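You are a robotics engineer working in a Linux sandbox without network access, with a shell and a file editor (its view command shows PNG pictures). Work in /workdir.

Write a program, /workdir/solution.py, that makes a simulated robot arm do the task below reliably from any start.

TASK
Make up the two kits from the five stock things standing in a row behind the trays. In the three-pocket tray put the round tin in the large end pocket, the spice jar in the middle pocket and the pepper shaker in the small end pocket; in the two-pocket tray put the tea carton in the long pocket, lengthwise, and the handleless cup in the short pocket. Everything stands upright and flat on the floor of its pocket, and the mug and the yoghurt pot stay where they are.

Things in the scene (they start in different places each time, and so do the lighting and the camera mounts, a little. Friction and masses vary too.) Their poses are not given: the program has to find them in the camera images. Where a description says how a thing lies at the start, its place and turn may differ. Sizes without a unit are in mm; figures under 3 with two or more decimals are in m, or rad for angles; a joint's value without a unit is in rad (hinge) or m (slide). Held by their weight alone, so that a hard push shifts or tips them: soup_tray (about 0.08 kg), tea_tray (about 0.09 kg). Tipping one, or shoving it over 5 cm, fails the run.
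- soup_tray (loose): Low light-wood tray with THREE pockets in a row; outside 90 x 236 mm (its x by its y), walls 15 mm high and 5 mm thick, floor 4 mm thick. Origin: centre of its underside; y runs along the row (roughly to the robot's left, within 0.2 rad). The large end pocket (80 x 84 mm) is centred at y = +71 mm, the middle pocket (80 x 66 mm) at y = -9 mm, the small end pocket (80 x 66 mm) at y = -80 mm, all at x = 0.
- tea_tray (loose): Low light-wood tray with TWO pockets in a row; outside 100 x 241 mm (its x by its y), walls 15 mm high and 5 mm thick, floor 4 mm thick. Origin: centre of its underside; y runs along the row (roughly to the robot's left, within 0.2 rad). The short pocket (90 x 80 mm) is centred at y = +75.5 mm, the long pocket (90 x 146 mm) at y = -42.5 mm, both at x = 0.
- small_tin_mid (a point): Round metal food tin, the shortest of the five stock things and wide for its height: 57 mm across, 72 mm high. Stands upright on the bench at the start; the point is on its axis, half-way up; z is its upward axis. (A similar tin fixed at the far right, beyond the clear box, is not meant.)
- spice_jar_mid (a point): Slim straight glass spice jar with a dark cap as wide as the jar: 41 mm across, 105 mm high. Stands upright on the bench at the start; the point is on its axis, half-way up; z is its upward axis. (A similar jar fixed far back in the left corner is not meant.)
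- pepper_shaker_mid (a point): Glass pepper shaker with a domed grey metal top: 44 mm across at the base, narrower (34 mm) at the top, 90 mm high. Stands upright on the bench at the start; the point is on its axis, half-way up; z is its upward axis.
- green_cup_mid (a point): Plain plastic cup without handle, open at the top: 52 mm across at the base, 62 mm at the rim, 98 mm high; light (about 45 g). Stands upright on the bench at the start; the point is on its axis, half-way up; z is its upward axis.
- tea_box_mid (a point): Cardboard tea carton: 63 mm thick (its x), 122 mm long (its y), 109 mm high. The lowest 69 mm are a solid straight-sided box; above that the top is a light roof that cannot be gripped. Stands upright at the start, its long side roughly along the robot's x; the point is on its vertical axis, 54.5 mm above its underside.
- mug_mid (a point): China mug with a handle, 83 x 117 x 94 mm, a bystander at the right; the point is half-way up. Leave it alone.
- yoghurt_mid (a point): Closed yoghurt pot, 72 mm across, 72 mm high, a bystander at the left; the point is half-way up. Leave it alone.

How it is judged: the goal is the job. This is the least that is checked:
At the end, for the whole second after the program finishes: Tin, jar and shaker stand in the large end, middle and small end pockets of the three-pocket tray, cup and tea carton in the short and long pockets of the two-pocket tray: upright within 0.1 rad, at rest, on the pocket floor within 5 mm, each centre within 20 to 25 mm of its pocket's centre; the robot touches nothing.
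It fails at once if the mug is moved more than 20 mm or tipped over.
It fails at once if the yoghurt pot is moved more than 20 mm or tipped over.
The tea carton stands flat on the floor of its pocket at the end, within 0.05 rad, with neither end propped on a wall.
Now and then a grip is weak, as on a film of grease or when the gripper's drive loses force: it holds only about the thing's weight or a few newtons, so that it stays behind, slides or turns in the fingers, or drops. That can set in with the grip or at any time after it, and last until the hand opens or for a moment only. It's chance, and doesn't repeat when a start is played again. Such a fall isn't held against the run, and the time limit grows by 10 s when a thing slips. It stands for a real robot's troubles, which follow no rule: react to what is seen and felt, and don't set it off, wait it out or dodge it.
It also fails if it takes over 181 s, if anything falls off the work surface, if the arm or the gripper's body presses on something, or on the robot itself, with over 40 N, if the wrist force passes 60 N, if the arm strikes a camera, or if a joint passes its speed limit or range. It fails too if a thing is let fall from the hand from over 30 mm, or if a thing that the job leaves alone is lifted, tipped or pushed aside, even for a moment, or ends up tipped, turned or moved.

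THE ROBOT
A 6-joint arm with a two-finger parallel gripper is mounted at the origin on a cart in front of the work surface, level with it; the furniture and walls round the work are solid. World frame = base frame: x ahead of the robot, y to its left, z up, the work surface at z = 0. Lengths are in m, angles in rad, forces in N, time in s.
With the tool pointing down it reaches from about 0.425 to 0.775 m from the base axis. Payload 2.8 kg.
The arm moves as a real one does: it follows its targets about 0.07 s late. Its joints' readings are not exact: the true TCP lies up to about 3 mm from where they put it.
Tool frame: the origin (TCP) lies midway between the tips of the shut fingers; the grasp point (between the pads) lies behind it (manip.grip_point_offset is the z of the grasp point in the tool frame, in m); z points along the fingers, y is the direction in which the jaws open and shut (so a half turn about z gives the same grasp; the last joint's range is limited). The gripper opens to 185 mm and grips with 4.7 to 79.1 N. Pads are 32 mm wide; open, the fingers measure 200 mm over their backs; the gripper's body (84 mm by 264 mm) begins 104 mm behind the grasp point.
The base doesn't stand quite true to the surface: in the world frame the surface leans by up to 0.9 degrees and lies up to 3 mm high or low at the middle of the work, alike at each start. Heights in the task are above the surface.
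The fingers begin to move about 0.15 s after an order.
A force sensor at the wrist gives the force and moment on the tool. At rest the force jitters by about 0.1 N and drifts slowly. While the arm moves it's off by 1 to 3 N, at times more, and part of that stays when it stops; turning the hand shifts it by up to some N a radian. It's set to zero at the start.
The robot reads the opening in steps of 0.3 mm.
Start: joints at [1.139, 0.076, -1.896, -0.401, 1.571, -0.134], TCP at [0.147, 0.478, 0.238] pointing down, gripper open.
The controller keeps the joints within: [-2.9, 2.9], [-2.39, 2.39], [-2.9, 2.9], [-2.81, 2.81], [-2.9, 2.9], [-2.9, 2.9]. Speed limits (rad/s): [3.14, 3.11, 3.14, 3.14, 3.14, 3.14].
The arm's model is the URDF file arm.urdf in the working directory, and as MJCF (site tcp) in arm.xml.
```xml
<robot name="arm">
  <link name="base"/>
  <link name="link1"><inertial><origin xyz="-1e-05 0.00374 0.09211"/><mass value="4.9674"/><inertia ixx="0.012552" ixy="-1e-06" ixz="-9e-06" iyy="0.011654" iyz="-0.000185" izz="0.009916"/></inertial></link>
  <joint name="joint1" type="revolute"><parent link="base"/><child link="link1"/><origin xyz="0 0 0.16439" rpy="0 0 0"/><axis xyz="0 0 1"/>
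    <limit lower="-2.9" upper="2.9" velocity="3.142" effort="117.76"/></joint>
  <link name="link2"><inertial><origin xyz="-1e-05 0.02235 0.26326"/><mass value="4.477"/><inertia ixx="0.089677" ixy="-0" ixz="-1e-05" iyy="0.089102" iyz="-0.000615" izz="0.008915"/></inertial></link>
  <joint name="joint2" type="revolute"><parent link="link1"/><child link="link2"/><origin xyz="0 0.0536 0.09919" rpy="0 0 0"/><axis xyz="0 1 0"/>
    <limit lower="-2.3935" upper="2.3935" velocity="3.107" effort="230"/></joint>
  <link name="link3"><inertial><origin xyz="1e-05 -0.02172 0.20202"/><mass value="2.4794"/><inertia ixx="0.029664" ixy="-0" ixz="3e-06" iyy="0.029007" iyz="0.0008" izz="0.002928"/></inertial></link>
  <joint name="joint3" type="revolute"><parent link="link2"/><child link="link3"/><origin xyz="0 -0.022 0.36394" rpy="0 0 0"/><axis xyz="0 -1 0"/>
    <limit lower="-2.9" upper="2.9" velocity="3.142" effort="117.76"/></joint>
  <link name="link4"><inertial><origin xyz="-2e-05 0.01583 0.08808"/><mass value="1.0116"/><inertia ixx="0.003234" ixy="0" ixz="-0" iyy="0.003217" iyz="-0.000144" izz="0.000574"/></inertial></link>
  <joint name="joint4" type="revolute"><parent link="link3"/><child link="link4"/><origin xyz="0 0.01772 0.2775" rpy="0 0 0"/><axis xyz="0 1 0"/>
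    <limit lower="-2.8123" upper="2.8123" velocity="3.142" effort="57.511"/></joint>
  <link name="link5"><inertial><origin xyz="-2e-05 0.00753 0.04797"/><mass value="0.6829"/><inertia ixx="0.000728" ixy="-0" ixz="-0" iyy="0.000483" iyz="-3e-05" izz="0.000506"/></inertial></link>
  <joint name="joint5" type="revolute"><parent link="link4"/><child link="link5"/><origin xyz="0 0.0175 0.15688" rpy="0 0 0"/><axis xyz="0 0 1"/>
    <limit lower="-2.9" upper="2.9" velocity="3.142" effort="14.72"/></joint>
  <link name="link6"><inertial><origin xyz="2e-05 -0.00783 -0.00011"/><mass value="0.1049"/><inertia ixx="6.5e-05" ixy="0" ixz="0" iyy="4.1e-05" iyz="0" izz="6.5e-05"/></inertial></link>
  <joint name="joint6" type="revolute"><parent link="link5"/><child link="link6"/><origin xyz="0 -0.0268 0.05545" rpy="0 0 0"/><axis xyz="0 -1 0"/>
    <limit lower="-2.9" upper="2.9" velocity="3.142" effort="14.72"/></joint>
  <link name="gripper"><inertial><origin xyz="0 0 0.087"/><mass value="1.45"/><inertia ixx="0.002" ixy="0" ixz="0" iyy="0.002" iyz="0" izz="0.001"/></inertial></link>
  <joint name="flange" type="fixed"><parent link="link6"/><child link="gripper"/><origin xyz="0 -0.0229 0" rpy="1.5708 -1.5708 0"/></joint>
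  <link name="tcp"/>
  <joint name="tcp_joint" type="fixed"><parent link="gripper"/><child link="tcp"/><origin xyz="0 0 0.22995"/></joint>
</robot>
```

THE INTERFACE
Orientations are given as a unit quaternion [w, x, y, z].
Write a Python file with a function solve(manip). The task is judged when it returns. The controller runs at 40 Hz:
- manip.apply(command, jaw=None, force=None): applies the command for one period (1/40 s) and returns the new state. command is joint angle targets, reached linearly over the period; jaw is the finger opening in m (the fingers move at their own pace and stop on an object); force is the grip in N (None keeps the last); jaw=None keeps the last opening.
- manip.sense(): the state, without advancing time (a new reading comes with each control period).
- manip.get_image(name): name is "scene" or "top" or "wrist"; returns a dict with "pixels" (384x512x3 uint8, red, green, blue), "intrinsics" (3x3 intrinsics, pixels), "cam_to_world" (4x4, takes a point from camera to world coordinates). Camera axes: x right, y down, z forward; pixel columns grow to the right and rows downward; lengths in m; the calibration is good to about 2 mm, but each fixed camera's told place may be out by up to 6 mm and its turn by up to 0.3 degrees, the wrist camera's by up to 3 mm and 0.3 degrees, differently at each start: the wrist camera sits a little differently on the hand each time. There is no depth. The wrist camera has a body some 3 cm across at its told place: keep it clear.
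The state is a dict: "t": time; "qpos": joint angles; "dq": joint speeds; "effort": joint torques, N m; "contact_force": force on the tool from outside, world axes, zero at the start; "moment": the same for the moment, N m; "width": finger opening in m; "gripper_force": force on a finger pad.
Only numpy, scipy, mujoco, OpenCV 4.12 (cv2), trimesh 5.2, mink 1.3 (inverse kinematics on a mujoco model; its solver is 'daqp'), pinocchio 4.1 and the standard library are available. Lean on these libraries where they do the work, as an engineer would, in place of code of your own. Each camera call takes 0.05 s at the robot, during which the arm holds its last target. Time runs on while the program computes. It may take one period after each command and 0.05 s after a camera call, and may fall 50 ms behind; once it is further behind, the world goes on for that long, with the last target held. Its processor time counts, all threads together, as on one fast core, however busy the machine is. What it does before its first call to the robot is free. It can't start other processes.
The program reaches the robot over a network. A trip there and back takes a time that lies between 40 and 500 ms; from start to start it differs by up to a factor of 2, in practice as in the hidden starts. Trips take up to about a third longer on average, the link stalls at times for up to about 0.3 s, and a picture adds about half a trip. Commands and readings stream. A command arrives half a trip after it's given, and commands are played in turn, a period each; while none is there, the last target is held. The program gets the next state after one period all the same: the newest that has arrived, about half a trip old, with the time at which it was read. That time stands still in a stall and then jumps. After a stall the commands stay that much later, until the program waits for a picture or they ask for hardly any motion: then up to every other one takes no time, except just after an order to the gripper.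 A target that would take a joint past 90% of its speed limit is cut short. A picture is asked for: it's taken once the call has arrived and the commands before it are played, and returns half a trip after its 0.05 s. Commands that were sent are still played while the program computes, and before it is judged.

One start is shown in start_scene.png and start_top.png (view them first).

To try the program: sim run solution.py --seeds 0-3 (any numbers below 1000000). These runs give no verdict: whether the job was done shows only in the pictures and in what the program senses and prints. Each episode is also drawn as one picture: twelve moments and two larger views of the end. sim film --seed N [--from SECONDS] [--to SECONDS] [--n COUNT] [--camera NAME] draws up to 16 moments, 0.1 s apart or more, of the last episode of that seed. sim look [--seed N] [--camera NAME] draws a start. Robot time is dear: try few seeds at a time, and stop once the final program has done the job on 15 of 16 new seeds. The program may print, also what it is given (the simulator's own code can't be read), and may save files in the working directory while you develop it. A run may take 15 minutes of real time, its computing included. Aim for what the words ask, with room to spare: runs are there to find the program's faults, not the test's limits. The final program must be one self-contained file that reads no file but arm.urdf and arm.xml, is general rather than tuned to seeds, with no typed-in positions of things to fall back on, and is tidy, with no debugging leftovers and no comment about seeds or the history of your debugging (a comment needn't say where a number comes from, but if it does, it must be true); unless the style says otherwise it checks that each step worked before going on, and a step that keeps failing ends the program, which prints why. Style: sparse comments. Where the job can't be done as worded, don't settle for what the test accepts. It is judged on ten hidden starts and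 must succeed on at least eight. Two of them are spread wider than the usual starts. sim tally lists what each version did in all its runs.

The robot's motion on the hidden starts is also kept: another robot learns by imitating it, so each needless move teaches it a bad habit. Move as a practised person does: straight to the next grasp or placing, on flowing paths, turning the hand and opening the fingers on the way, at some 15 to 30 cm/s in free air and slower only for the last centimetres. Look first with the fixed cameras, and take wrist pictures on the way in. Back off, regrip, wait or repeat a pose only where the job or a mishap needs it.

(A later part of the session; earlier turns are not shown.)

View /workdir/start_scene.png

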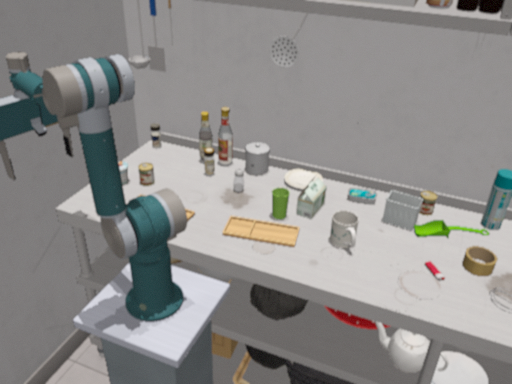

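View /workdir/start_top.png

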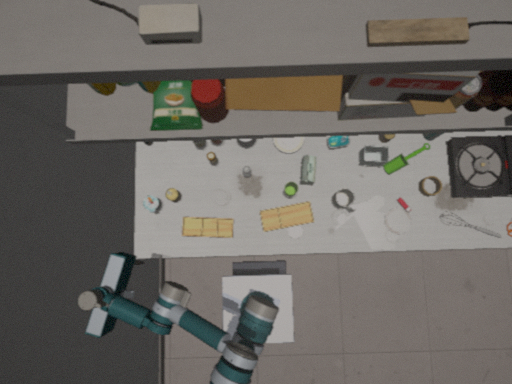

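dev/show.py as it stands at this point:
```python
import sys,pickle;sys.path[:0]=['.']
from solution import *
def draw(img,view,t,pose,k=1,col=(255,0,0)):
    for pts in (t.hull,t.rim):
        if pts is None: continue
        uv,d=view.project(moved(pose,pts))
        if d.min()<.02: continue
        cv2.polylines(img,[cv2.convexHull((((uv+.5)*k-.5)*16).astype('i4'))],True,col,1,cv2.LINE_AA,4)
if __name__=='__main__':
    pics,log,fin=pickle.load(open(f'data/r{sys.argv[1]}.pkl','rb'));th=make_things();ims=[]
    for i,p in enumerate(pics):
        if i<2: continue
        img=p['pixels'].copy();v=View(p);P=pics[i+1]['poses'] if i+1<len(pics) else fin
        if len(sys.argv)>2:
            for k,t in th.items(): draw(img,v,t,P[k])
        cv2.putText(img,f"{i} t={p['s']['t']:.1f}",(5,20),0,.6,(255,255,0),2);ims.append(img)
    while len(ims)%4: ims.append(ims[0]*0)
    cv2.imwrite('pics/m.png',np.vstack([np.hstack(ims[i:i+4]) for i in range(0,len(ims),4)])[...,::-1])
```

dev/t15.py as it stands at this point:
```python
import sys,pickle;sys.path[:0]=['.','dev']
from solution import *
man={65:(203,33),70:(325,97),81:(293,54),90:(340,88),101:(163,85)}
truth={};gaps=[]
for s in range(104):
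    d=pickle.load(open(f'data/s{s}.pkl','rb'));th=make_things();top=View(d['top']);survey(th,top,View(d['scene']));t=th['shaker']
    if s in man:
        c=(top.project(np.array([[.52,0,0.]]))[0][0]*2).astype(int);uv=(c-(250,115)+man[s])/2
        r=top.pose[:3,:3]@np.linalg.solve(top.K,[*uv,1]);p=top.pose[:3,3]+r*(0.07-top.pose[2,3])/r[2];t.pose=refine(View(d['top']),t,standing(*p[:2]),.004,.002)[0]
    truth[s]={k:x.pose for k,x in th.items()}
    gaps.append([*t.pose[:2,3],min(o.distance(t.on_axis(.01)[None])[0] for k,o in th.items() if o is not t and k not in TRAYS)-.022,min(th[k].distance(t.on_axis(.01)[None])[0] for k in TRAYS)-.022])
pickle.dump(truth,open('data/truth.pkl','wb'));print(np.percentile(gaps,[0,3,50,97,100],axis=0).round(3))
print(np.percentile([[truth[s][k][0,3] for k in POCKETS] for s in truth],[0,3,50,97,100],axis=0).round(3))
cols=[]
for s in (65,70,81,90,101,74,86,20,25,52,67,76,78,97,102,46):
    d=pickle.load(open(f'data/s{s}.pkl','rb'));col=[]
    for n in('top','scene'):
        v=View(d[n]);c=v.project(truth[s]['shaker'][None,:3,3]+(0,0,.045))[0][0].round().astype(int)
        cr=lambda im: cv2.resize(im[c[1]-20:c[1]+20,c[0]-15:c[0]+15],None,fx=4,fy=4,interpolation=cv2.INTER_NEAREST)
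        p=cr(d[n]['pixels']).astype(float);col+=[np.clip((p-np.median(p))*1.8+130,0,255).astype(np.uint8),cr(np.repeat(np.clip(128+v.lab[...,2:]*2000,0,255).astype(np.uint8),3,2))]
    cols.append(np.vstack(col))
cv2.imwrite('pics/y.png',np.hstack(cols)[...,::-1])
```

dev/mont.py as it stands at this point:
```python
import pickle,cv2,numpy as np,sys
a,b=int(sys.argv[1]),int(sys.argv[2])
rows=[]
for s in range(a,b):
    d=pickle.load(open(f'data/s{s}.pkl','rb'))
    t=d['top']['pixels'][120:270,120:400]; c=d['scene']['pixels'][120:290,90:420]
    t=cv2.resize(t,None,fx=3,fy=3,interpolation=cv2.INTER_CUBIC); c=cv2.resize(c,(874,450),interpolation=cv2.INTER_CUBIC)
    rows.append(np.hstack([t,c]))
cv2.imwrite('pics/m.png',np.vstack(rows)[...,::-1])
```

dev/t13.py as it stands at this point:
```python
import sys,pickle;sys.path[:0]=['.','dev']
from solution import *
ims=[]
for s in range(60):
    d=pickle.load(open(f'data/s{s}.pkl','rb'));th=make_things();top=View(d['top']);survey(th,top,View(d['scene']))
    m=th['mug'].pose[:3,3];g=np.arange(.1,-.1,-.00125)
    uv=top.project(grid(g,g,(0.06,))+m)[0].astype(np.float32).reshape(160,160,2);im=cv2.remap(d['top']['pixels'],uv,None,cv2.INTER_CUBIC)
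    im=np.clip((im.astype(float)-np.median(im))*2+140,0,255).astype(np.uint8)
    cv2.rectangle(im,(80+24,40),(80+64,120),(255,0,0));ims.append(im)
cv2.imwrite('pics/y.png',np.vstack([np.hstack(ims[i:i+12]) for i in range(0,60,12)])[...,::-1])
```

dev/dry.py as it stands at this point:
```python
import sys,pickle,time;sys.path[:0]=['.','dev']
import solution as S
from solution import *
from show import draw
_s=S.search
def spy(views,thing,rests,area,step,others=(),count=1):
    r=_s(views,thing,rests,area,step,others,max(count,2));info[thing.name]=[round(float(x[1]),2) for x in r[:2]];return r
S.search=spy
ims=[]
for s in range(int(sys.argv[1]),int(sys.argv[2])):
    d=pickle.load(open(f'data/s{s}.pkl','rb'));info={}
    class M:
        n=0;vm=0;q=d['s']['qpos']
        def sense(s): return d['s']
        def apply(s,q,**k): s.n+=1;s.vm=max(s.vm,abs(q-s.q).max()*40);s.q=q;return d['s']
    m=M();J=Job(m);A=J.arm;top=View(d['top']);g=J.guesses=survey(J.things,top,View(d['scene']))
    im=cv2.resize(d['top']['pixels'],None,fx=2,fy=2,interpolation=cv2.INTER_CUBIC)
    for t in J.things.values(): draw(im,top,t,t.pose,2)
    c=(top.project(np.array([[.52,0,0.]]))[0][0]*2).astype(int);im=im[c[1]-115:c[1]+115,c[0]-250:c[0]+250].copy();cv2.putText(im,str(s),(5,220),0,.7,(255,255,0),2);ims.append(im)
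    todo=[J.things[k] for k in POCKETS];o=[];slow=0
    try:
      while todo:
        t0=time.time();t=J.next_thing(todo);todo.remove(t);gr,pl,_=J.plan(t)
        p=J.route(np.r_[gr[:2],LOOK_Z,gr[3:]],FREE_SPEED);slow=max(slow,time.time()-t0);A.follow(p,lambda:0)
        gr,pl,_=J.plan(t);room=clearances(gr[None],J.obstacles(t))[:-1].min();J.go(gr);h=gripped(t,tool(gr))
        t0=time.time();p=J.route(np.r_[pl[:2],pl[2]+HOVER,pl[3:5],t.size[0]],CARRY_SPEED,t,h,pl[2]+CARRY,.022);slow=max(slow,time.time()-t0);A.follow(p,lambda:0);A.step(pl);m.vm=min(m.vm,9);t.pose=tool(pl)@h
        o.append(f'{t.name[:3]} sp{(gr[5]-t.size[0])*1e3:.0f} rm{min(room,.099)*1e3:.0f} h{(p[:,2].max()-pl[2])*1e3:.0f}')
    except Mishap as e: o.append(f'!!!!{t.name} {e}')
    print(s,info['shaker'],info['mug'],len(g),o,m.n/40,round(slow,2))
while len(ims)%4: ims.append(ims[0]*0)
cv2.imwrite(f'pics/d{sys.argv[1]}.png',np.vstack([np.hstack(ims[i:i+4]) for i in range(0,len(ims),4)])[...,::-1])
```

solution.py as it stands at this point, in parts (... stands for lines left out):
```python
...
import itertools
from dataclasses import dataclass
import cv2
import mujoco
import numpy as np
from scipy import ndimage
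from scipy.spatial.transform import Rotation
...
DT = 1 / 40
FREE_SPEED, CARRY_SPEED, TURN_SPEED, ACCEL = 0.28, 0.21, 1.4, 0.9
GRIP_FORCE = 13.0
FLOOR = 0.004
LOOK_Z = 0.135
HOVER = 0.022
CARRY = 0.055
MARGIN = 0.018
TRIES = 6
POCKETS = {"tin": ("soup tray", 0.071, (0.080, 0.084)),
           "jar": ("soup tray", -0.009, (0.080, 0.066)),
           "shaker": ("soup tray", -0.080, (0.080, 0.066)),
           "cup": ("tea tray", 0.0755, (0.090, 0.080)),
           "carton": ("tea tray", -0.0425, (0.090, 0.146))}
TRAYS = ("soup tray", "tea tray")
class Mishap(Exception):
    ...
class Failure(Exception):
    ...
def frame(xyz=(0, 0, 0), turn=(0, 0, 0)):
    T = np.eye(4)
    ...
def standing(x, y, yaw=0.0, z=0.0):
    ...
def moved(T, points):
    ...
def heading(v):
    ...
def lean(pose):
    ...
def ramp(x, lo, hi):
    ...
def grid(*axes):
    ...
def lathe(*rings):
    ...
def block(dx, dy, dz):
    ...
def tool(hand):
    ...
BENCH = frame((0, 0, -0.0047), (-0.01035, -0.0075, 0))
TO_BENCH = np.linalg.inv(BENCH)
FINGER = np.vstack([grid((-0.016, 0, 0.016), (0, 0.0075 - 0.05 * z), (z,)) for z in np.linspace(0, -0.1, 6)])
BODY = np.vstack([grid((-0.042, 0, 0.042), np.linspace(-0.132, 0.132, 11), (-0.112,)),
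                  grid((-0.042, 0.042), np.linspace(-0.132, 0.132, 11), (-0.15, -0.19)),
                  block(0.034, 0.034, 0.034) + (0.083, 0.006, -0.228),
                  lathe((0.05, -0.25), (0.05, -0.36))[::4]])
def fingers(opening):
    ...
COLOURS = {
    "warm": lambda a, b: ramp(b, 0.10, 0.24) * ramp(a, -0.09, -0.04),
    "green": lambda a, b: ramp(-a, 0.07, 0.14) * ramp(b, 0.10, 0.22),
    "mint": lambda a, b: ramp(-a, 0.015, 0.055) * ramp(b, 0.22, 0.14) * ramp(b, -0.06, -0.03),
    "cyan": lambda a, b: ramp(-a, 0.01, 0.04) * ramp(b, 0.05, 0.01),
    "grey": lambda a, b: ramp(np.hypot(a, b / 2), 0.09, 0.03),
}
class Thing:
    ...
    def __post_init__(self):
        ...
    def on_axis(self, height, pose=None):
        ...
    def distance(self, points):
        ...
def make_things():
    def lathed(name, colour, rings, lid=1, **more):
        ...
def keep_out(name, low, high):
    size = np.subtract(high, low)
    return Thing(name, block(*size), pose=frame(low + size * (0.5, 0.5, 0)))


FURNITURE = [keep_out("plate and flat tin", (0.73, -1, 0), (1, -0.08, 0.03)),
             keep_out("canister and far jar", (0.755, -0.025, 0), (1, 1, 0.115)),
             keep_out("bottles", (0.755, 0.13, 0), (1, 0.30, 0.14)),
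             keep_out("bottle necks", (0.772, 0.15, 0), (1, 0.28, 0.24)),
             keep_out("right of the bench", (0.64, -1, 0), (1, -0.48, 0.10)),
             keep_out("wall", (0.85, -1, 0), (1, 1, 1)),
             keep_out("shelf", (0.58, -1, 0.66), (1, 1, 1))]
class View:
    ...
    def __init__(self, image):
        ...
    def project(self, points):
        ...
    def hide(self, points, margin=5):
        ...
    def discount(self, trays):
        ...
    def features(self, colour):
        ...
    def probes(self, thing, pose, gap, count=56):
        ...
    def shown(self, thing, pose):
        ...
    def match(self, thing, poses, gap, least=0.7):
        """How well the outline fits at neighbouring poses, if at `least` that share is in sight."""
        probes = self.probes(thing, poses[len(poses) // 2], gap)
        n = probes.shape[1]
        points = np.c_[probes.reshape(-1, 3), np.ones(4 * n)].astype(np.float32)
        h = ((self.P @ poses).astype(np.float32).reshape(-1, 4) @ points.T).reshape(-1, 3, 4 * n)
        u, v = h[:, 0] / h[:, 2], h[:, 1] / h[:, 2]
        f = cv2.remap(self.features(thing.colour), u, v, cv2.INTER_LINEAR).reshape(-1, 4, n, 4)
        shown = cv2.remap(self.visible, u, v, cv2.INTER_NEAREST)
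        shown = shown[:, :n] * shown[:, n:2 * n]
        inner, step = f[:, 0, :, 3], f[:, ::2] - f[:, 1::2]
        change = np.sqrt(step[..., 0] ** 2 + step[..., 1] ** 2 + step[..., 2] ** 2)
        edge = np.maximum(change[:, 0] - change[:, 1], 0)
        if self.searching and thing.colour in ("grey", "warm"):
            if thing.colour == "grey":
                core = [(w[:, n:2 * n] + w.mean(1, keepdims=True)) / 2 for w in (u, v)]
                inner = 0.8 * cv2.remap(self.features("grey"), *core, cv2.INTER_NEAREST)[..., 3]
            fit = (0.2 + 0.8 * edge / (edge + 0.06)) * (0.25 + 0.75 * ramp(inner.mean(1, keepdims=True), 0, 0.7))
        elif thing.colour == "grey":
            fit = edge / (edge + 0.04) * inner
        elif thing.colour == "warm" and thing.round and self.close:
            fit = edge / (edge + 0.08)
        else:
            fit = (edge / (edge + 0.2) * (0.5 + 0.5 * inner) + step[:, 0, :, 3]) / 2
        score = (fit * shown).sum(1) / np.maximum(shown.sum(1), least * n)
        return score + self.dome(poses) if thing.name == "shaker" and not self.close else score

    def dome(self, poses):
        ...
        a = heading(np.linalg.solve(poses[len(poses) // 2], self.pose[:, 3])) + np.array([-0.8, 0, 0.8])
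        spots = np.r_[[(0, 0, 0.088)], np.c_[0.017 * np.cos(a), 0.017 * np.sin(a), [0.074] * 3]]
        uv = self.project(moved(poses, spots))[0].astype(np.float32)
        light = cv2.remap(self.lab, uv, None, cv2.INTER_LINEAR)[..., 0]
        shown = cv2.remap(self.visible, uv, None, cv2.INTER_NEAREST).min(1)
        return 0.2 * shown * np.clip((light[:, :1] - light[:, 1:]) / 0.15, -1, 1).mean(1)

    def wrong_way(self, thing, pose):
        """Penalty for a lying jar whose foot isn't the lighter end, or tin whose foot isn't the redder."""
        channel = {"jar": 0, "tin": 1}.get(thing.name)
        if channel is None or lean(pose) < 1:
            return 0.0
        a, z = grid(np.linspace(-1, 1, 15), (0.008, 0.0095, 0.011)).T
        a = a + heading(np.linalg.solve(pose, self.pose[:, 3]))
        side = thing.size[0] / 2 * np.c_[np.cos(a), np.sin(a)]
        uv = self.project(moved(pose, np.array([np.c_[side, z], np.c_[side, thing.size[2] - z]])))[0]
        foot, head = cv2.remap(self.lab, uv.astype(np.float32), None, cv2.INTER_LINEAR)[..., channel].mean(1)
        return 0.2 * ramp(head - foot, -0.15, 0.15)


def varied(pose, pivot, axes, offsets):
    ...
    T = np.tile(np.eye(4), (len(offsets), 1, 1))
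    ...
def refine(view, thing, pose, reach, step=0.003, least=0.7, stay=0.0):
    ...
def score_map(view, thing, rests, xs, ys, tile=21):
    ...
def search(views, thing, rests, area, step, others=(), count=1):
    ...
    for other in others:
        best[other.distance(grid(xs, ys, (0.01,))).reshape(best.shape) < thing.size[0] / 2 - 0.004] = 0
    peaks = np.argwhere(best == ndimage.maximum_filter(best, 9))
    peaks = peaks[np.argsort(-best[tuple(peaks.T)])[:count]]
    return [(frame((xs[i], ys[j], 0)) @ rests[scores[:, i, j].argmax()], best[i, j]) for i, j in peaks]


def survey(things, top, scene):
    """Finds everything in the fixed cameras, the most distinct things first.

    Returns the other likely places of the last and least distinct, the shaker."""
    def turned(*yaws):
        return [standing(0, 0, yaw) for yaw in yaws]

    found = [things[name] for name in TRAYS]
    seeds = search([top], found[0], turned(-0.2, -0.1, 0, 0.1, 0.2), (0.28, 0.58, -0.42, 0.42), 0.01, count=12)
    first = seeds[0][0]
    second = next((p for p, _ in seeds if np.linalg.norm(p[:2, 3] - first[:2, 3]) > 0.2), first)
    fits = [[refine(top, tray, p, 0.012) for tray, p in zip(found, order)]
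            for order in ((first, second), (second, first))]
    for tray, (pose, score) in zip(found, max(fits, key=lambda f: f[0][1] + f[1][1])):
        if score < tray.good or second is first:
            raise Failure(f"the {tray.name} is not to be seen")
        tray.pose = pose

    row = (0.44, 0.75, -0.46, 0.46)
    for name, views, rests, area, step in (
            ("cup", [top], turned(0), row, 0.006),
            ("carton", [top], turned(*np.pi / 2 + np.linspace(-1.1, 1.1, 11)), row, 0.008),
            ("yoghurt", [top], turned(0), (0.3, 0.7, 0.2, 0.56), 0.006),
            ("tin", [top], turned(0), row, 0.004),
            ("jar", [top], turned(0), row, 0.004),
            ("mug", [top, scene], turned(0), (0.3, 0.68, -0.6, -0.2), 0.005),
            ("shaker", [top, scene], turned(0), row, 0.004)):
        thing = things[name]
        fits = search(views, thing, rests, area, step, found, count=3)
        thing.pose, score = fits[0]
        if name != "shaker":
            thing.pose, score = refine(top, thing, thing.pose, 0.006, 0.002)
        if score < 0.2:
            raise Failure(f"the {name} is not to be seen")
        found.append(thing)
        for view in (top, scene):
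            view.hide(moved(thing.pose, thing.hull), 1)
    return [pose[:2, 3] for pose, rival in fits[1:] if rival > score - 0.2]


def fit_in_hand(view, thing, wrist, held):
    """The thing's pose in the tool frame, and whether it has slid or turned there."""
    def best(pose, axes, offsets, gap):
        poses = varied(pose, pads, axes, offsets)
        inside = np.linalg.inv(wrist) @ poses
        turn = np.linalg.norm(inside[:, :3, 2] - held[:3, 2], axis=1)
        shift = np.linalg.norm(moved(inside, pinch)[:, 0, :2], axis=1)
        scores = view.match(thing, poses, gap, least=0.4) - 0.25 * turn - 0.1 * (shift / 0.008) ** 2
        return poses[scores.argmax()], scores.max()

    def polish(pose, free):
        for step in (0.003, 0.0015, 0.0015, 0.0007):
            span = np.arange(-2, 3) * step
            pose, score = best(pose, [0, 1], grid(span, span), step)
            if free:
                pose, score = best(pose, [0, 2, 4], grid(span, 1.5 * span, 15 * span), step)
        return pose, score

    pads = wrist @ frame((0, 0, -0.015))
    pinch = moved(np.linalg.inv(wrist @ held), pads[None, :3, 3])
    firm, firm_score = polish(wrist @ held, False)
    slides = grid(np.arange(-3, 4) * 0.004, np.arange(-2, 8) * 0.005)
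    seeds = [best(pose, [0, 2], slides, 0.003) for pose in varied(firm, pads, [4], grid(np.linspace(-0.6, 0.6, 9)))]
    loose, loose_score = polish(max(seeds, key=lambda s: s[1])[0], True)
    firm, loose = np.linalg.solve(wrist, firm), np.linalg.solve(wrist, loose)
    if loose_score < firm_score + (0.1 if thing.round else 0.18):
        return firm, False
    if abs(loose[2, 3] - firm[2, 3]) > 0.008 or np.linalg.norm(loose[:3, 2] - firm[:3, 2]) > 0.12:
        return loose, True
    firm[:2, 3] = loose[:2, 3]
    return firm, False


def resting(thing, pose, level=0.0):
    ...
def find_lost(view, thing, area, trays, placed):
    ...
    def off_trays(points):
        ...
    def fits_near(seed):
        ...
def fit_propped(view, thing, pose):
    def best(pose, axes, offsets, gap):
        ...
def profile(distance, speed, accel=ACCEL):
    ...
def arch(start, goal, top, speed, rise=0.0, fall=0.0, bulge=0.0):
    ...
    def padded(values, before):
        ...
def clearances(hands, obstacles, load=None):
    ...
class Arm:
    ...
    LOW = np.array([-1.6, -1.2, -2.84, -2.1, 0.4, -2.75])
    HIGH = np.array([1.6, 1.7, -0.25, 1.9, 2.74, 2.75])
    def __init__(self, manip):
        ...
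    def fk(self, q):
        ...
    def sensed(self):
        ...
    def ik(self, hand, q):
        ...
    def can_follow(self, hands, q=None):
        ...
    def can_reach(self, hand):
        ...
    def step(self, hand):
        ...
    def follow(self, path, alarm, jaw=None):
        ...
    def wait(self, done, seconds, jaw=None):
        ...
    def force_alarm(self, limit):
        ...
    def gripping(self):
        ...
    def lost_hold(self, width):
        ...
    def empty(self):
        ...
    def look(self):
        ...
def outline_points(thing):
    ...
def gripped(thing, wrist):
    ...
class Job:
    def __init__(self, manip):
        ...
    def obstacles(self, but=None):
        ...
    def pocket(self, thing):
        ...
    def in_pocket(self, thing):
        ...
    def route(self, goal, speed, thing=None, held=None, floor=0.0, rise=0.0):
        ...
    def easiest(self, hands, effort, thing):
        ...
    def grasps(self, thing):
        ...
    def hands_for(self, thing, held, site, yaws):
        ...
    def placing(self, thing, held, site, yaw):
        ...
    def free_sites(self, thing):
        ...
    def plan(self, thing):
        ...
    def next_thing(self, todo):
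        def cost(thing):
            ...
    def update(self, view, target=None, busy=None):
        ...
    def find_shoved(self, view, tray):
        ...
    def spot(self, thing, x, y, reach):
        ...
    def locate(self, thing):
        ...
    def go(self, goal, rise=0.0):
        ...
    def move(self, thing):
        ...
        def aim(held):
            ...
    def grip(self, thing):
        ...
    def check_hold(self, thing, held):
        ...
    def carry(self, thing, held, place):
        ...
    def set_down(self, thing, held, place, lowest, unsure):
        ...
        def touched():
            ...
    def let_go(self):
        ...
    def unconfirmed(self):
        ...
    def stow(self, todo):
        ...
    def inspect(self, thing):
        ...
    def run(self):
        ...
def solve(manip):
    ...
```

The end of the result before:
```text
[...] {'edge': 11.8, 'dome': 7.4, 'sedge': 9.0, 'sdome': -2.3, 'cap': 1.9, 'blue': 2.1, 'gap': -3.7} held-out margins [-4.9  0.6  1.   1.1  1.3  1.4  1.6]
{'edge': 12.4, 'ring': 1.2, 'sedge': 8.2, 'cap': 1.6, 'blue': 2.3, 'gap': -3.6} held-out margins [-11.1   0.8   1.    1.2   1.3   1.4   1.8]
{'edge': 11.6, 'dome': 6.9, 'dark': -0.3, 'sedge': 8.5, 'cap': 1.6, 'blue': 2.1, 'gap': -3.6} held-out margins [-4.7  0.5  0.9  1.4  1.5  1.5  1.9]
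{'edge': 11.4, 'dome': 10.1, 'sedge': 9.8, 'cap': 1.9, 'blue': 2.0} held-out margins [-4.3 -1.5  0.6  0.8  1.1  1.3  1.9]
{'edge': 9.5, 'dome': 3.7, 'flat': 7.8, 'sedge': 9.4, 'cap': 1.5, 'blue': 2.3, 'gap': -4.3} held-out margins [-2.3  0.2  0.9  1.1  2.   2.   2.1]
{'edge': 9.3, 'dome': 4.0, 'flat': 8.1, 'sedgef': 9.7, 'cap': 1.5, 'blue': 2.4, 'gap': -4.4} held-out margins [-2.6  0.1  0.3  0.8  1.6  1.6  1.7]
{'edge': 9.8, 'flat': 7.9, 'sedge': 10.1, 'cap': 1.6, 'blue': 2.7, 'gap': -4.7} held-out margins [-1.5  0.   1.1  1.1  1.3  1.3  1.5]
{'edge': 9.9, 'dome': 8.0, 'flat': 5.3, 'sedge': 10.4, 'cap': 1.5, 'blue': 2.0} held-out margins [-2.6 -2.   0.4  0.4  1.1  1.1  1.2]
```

```bash
cd /workdir && export OMP_NUM_THREADS=1 && cp solution.py dev/solution_v10.py && python - <<'E'
s=open('solution.py').read()
def r(a,b):
    global s
    assert s.count(a)==1,a
    s=s.replace(a,b)
a=s.index("        score = (fit * shown).sum(1)");b=s.index("    def wrong_way(")
s=s[:a]+'''        return (fit * shown).sum(1) / np.maximum(shown.sum(1), least * n)

    def sample(self, pose, radius, heights):
        """Mean light and chroma on the near side of a round thing, and the share of it in sight."""
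        a, z = grid(np.linspace(-0.8, 0.8, 9), heights).T
        a = a + heading(np.linalg.solve(pose, self.pose[:, 3]))
        uv = self.project(moved(pose, np.c_[radius * np.cos(a), radius * np.sin(a), z]))[0][None].astype(np.float32)
        shown = cv2.remap(self.visible, uv, None, cv2.INTER_NEAREST)[0]
        return shown @ cv2.remap(self.lab, uv, None, cv2.INTER_LINEAR)[0] / max(shown.sum(), 1), shown.mean()

'''+s[b:]
a=s.index("        a, z = grid(np.linspace(-1, 1, 15)");b=s.index("        return 0.2 * ramp(head - foot")
s=s[:a]+'''        band = np.array([0.008, 0.0095, 0.011])
        foot, head = (self.sample(pose, thing.size[0] / 2, z)[0][channel] for z in (band, thing.size[2] - band))
'''+s[b:]
r('''def survey(things, top, scene):''','''def shaker_score(shaker, pose, others, top, scene):
    """Tells the shaker from shadows: by its outline, a light top, a dark cap and bluish glass."""
    scene.visible[:] = 1
    for other in others:
        nearer, farther = scene.project(np.array([other.pose[:3, 3], pose[:3, 3]]))[1]
        if nearer < farther:
            scene.hide(moved(other.pose, other.hull), 1)
    span = np.arange(-3, 4) * 0.003
    poses = varied(pose, pose, [0, 1], grid(span, span))
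    sides = scene.match(shaker, poses, 0.004, least=0.5)
    side = poses[sides.argmax()]
    glass, glass_shown = scene.sample(side, 0.019, (0.015, 0.03, 0.045))
    cap, cap_shown = scene.sample(side, 0.017, (0.07,))
    dome = top.sample(pose, 0, (0.088,))[0] - top.sample(pose, 0.017, (0.074,))[0]
    cues = np.clip([dome[0] / 0.15, (glass[0] - cap[0]) / 0.15, -(glass[2] + 0.006) / 0.01], -1, 1)
    crowded = min(other.distance(pose[None, :3, 3] + (0, 0, 0.01))[0] for other in others) < 0.032
    return (top.match(shaker, pose[None], 0.004)[0] + sides.max() - min(scene.shown(shaker, side), 0.5)
            + cues @ (0.14, 0.15 * (glass_shown * cap_shown > 0), 0.2 * glass_shown) - 0.35 * crowded)


def survey(things, top, scene):''')
a=s.index('''            ("mug", [top, scene]''');b=s.index("def fit_in_hand(")
s=s[:a]+'''            ("mug", [top, scene], turned(0), (0.3, 0.68, -0.6, -0.2), 0.005)):
        thing = things[name]
        thing.pose, score = refine(top, thing, search(views, thing, rests, area, step, found)[0][0], 0.006, 0.002)
        if score < 0.2:
            raise Failure(f"the {name} is not to be seen")
        found.append(thing)
        top.hide(moved(thing.pose, thing.hull), 1)

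    shaker = things["shaker"]
    poses = [pose for pose, _ in search([top, scene], shaker, turned(0), row, 0.004, found, count=20)]
    scores = np.array([shaker_score(shaker, pose, found[2:], top, scene) for pose in poses])
    first, *rivals = np.argsort(-scores)[:3]
    shaker.pose = poses[first]
    return [poses[i][:2, 3] for i in rivals if scores[i] > scores[first] - 0.2]


'''+s[b:]
r("row = (0.44, 0.75, -0.46, 0.46)","row = (0.44, 0.745, -0.46, 0.46)")
open('solution.py','w').write(s)
E
cat > dev/t18.py <<'E'
import sys,pickle,time;sys.path[:0]=['.','dev']
import solution as S
from solution import *
truth=pickle.load(open('data/truth.pkl','rb'));_f=S.shaker_score;R=[];T=[];M=[];E=[]
def f(t,p,*a): r=_f(t,p,*a);R.append((r,p[:2,3]));return r
S.shaker_score=f
for s in truth:
    d=pickle.load(open(f'data/s{s}.pkl','rb'));th=make_things();R.clear();t0=time.time();g=survey(th,View(d['top']),View(d['scene']));T.append(time.time()-t0)
    for k in th:
        e=np.linalg.norm((th[k].pose-truth[s][k])[:2,3])
        if e>.008: print(s,k,'off',round(e,3),len(g))
    ok=[np.linalg.norm(p-truth[s]['shaker'][:2,3])<.018 for _,p in R]
    M.append((round(float(max([r for (r,_),o in zip(R,ok) if o],default=-9)-max(r for (r,_),o in zip(R,ok) if not o)),2),s))
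print(sorted(M)[:14],np.mean(T))
E
python dev/t18.py; cat > dev/t19.py <<'E'
import sys,pickle;sys.path[:0]=['.','dev']
from solution import *
d=pickle.load(open('data/s76.pkl','rb'))
class M:
    def sense(s): return d['s']
J=Job(M());survey(J.things,View(d['top']),View(d['scene']));t=J.things['tin']
print(t.pose[:2,3],J.pocket(t)[:2,3],len(list(J.grasps(t))))
ob=J.obstacles(t)
for y in np.arange(-1.5,1.6,.25):
    h=np.r_[t.on_axis(t.grip_z),y,0,.08];g=clearances(h[None],ob)[:-1,0];print(round(y,2),ob[g.argmin()].name,g.min().round(3),J.arm.can_reach(h))
E
python dev/t19.py
```

```text
9 shaker off 0.014 0
14 shaker off 0.009 0
17 shaker off 0.421 2
22 shaker off 0.014 0
28 shaker off 0.008 0
38 shaker off 0.009 0
40 shaker off 0.008 0
45 shaker off 0.012 2
46 shaker off 0.014 0
48 shaker off 0.57 1
64 shaker off 0.011 0
65 shaker off 0.019 2
67 shaker off 0.201 2
69 shaker off 0.013 0
72 shaker off 0.011 0
73 shaker off 0.022 2
76 shaker off 0.012 0
78 shaker off 0.009 1
82 shaker off 0.014 0
83 shaker off 0.008 0
84 shaker off 0.009 0
85 shaker off 0.013 0
89 shaker off 0.018 0
90 shaker off 0.035 0
92 shaker off 0.026 0
97 shaker off 0.133 2
100 shaker off 0.027 0
101 shaker off 0.016 0
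[(-9.91, 92), (-9.73, 73), (-9.65, 48), (-9.64, 100), (-9.61, 97), (-9.43, 65), (-0.33, 90), (-0.19, 17), (-0.06, 67), (0.11, 78), (0.11, 86), (0.12, 23), (0.12, 45), (0.14, 20)] 1.065080546415769
[0.688  0.2205] [0.37216022 0.371124  ] 8
-1.5 bottle necks -0.048 True
-1.25 bottle necks -0.055 True
-1.0 bottle necks -0.028 True
-0.75 bottle necks -0.011 True
-0.5 bottle necks -0.006 True
-0.25 bottle necks -0.006 True
0.0 bottle necks -0.006 True
0.25 bottle necks -0.006 True
0.5 bottle necks -0.006 True
0.75 bottle necks -0.019 True
1.0 bottle necks -0.035 True
1.25 bottle necks -0.055 True
1.5 bottle necks -0.048 True
```

```bash
cd /workdir && export OMP_NUM_THREADS=1 && python - <<'E'
s=open('solution.py').read();old=open('dev/solution_v10.py').read()
def r(a,b):
    global s
    assert s.count(a)==1,a
    s=s.replace(a,b)
r("        return (fit * shown).sum(1) / np.maximum(shown.sum(1), least * n)\n\n",old[old.index("        score = (fit * shown).sum(1)"):old.index("    def wrong_way(")])
r('''    dome = top.sample(pose, 0, (0.088,))[0] - top.sample(pose, 0.017, (0.074,))[0]
    cues = np.clip([dome[0] / 0.15, (glass[0] - cap[0]) / 0.15, -(glass[2] + 0.006) / 0.01], -1, 1)
''','''    cues = np.clip([(glass[0] - cap[0]) / 0.15, -(glass[2] + 0.006) / 0.01], -1, 1)
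''')
r("cues @ (0.14, 0.15 * (glass_shown * cap_shown > 0), 0.2 * glass_shown)","cues @ (0.15 * (glass_shown * cap_shown > 0), 0.25 * glass_shown)")
r("by its outline, a light top, a dark cap and bluish glass","by its outline in both views, its dark cap and its bluish glass")
r("count=20)]","count=16)]")
open('solution.py','w').write(s)
E
python dev/t18.py
cat > dev/t20.py <<'E'
import sys,pickle,glob;sys.path[:0]=['.','dev']
from solution import *
from show import draw
ims=[];necks=[Thing('a',lathe((.02,.14),(.02,.215)),pose=standing(.785,.25)),Thing('b',lathe((.02,.14),(.02,.245)),pose=standing(.803,.175))]
for f in sorted(glob.glob('data/r*.pkl')):
    for p in pickle.load(open(f,'rb'))[0]:
        if p['name']!='wrist': continue
        v=View(p);uv,d=v.project(np.array([[.785,.25,.21],[.803,.175,.24]]))
        if d.min()>.04 and ((uv>15)&(uv<(497,320))).all(1).any():
            im=p['pixels'].copy()
            for n in necks: draw(im,v,n,n.pose,1)
            ims.append(im)
print(len(ims))
for s in(3,4,5):
    p=pickle.load(open(f'data/s{s}.pkl','rb'))['scene'];v=View(p);im=cv2.resize(p['pixels'],None,fx=5,fy=5,interpolation=cv2.INTER_CUBIC)
    for n in necks: draw(im,v,n,n.pose,5)
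    c=(v.project(np.array([[.8,.21,.15]]))[0][0]*5).astype(int);ims.insert(0,im[c[1]-192:c[1]+192,c[0]-256:c[0]+256])
ims=(ims+[ims[0]*0]*9)[:9];cv2.imwrite('pics/y.png',np.vstack([np.hstack(ims[i:i+3]) for i in(0,3,6)])[...,::-1])
E
python dev/t20.py
```

View /workdir/pics/y.png

```text
70 shaker off 0.012 0
85 shaker off 0.013 1
90 shaker off 0.035 0
[(-0.63, 90), (0.04, 65), (0.05, 81), (0.07, 48), (0.13, 78), (0.14, 97), (0.16, 92), (0.17, 85), (0.2, 46), (0.21, 101), (0.22, 60), (0.24, 84), (0.26, 67), (0.3, 20)] 1.2063067601277278
1
```

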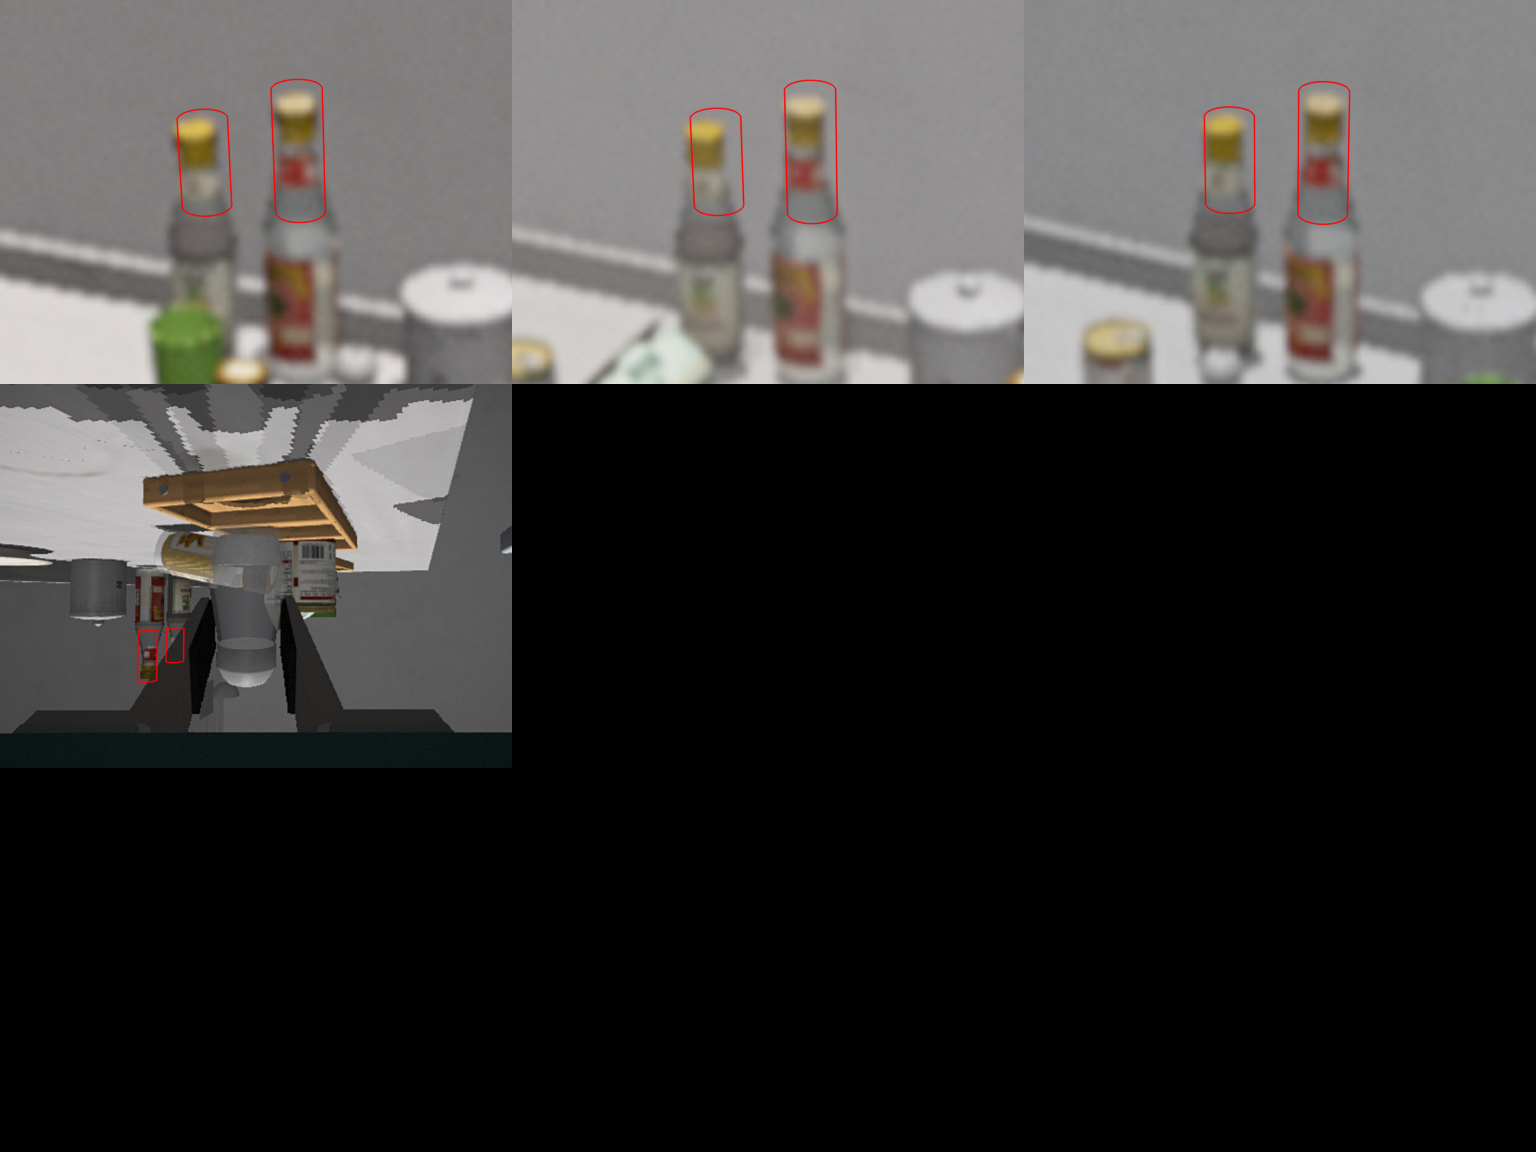

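```bash
cd /workdir && export OMP_NUM_THREADS=1 && python - <<'E'
s=open('solution.py').read()
s=s.replace('''             keep_out("bottle necks", (0.772, 0.15, 0), (1, 0.28, 0.24)),
''','''             keep_out("left bottle's neck", (0.766, 0.235, 0), (1, 0.28, 0.212)),
             keep_out("right bottle's neck", (0.783, 0.155, 0), (1, 0.198, 0.243)),
''')
open('solution.py','w').write(s)
s=open('dev/dry.py').read()
s=s.replace("print(s,info['shaker'],info['mug'],len(g),o","print(s,len(g),o").replace("o.append(f'!!!!{t.name} {e}')","o.append(f'!!!!{t.name} {e}');pickle.dump(({k:x.pose for k,x in J.things.items()},A.hand,A.q),open(f'/tmp/fail{s}.pkl','wb'))")
open('dev/dry.py','w').write(s)
E
for a in 0 26 52 78; do python dev/dry.py $a $((a+26)) > /tmp/dry$a.txt 2>&1 & done; wait; cat /tmp/dry0.txt /tmp/dry26.txt /tmp/dry52.txt /tmp/dry78.txt | grep -E "!!!|rm[0-9] |rm-|Error|^(76|81|90) "
```

View /workdir/pics/d78.png

```text
76 0 ['car sp30 rm83 h55', 'cup sp30 rm56 h55', 'sha sp30 rm35 h55', 'tin sp30 rm12 h55', 'jar sp30 rm25 h55'] 28.45 0.07
81 2 ['sha sp30 rm23 h130', 'tin sp30 rm18 h55', 'jar sp30 rm85 h55', 'car sp30 rm57 h55', 'cup sp30 rm19 h55'] 23.65 0.08
90 0 ['cup sp30 rm46 h55', 'sha sp30 rm37 h55', 'jar sp30 rm23 h55', 'car sp30 rm61 h130', 'tin sp30 rm37 h130'] 28.45 0.21
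```

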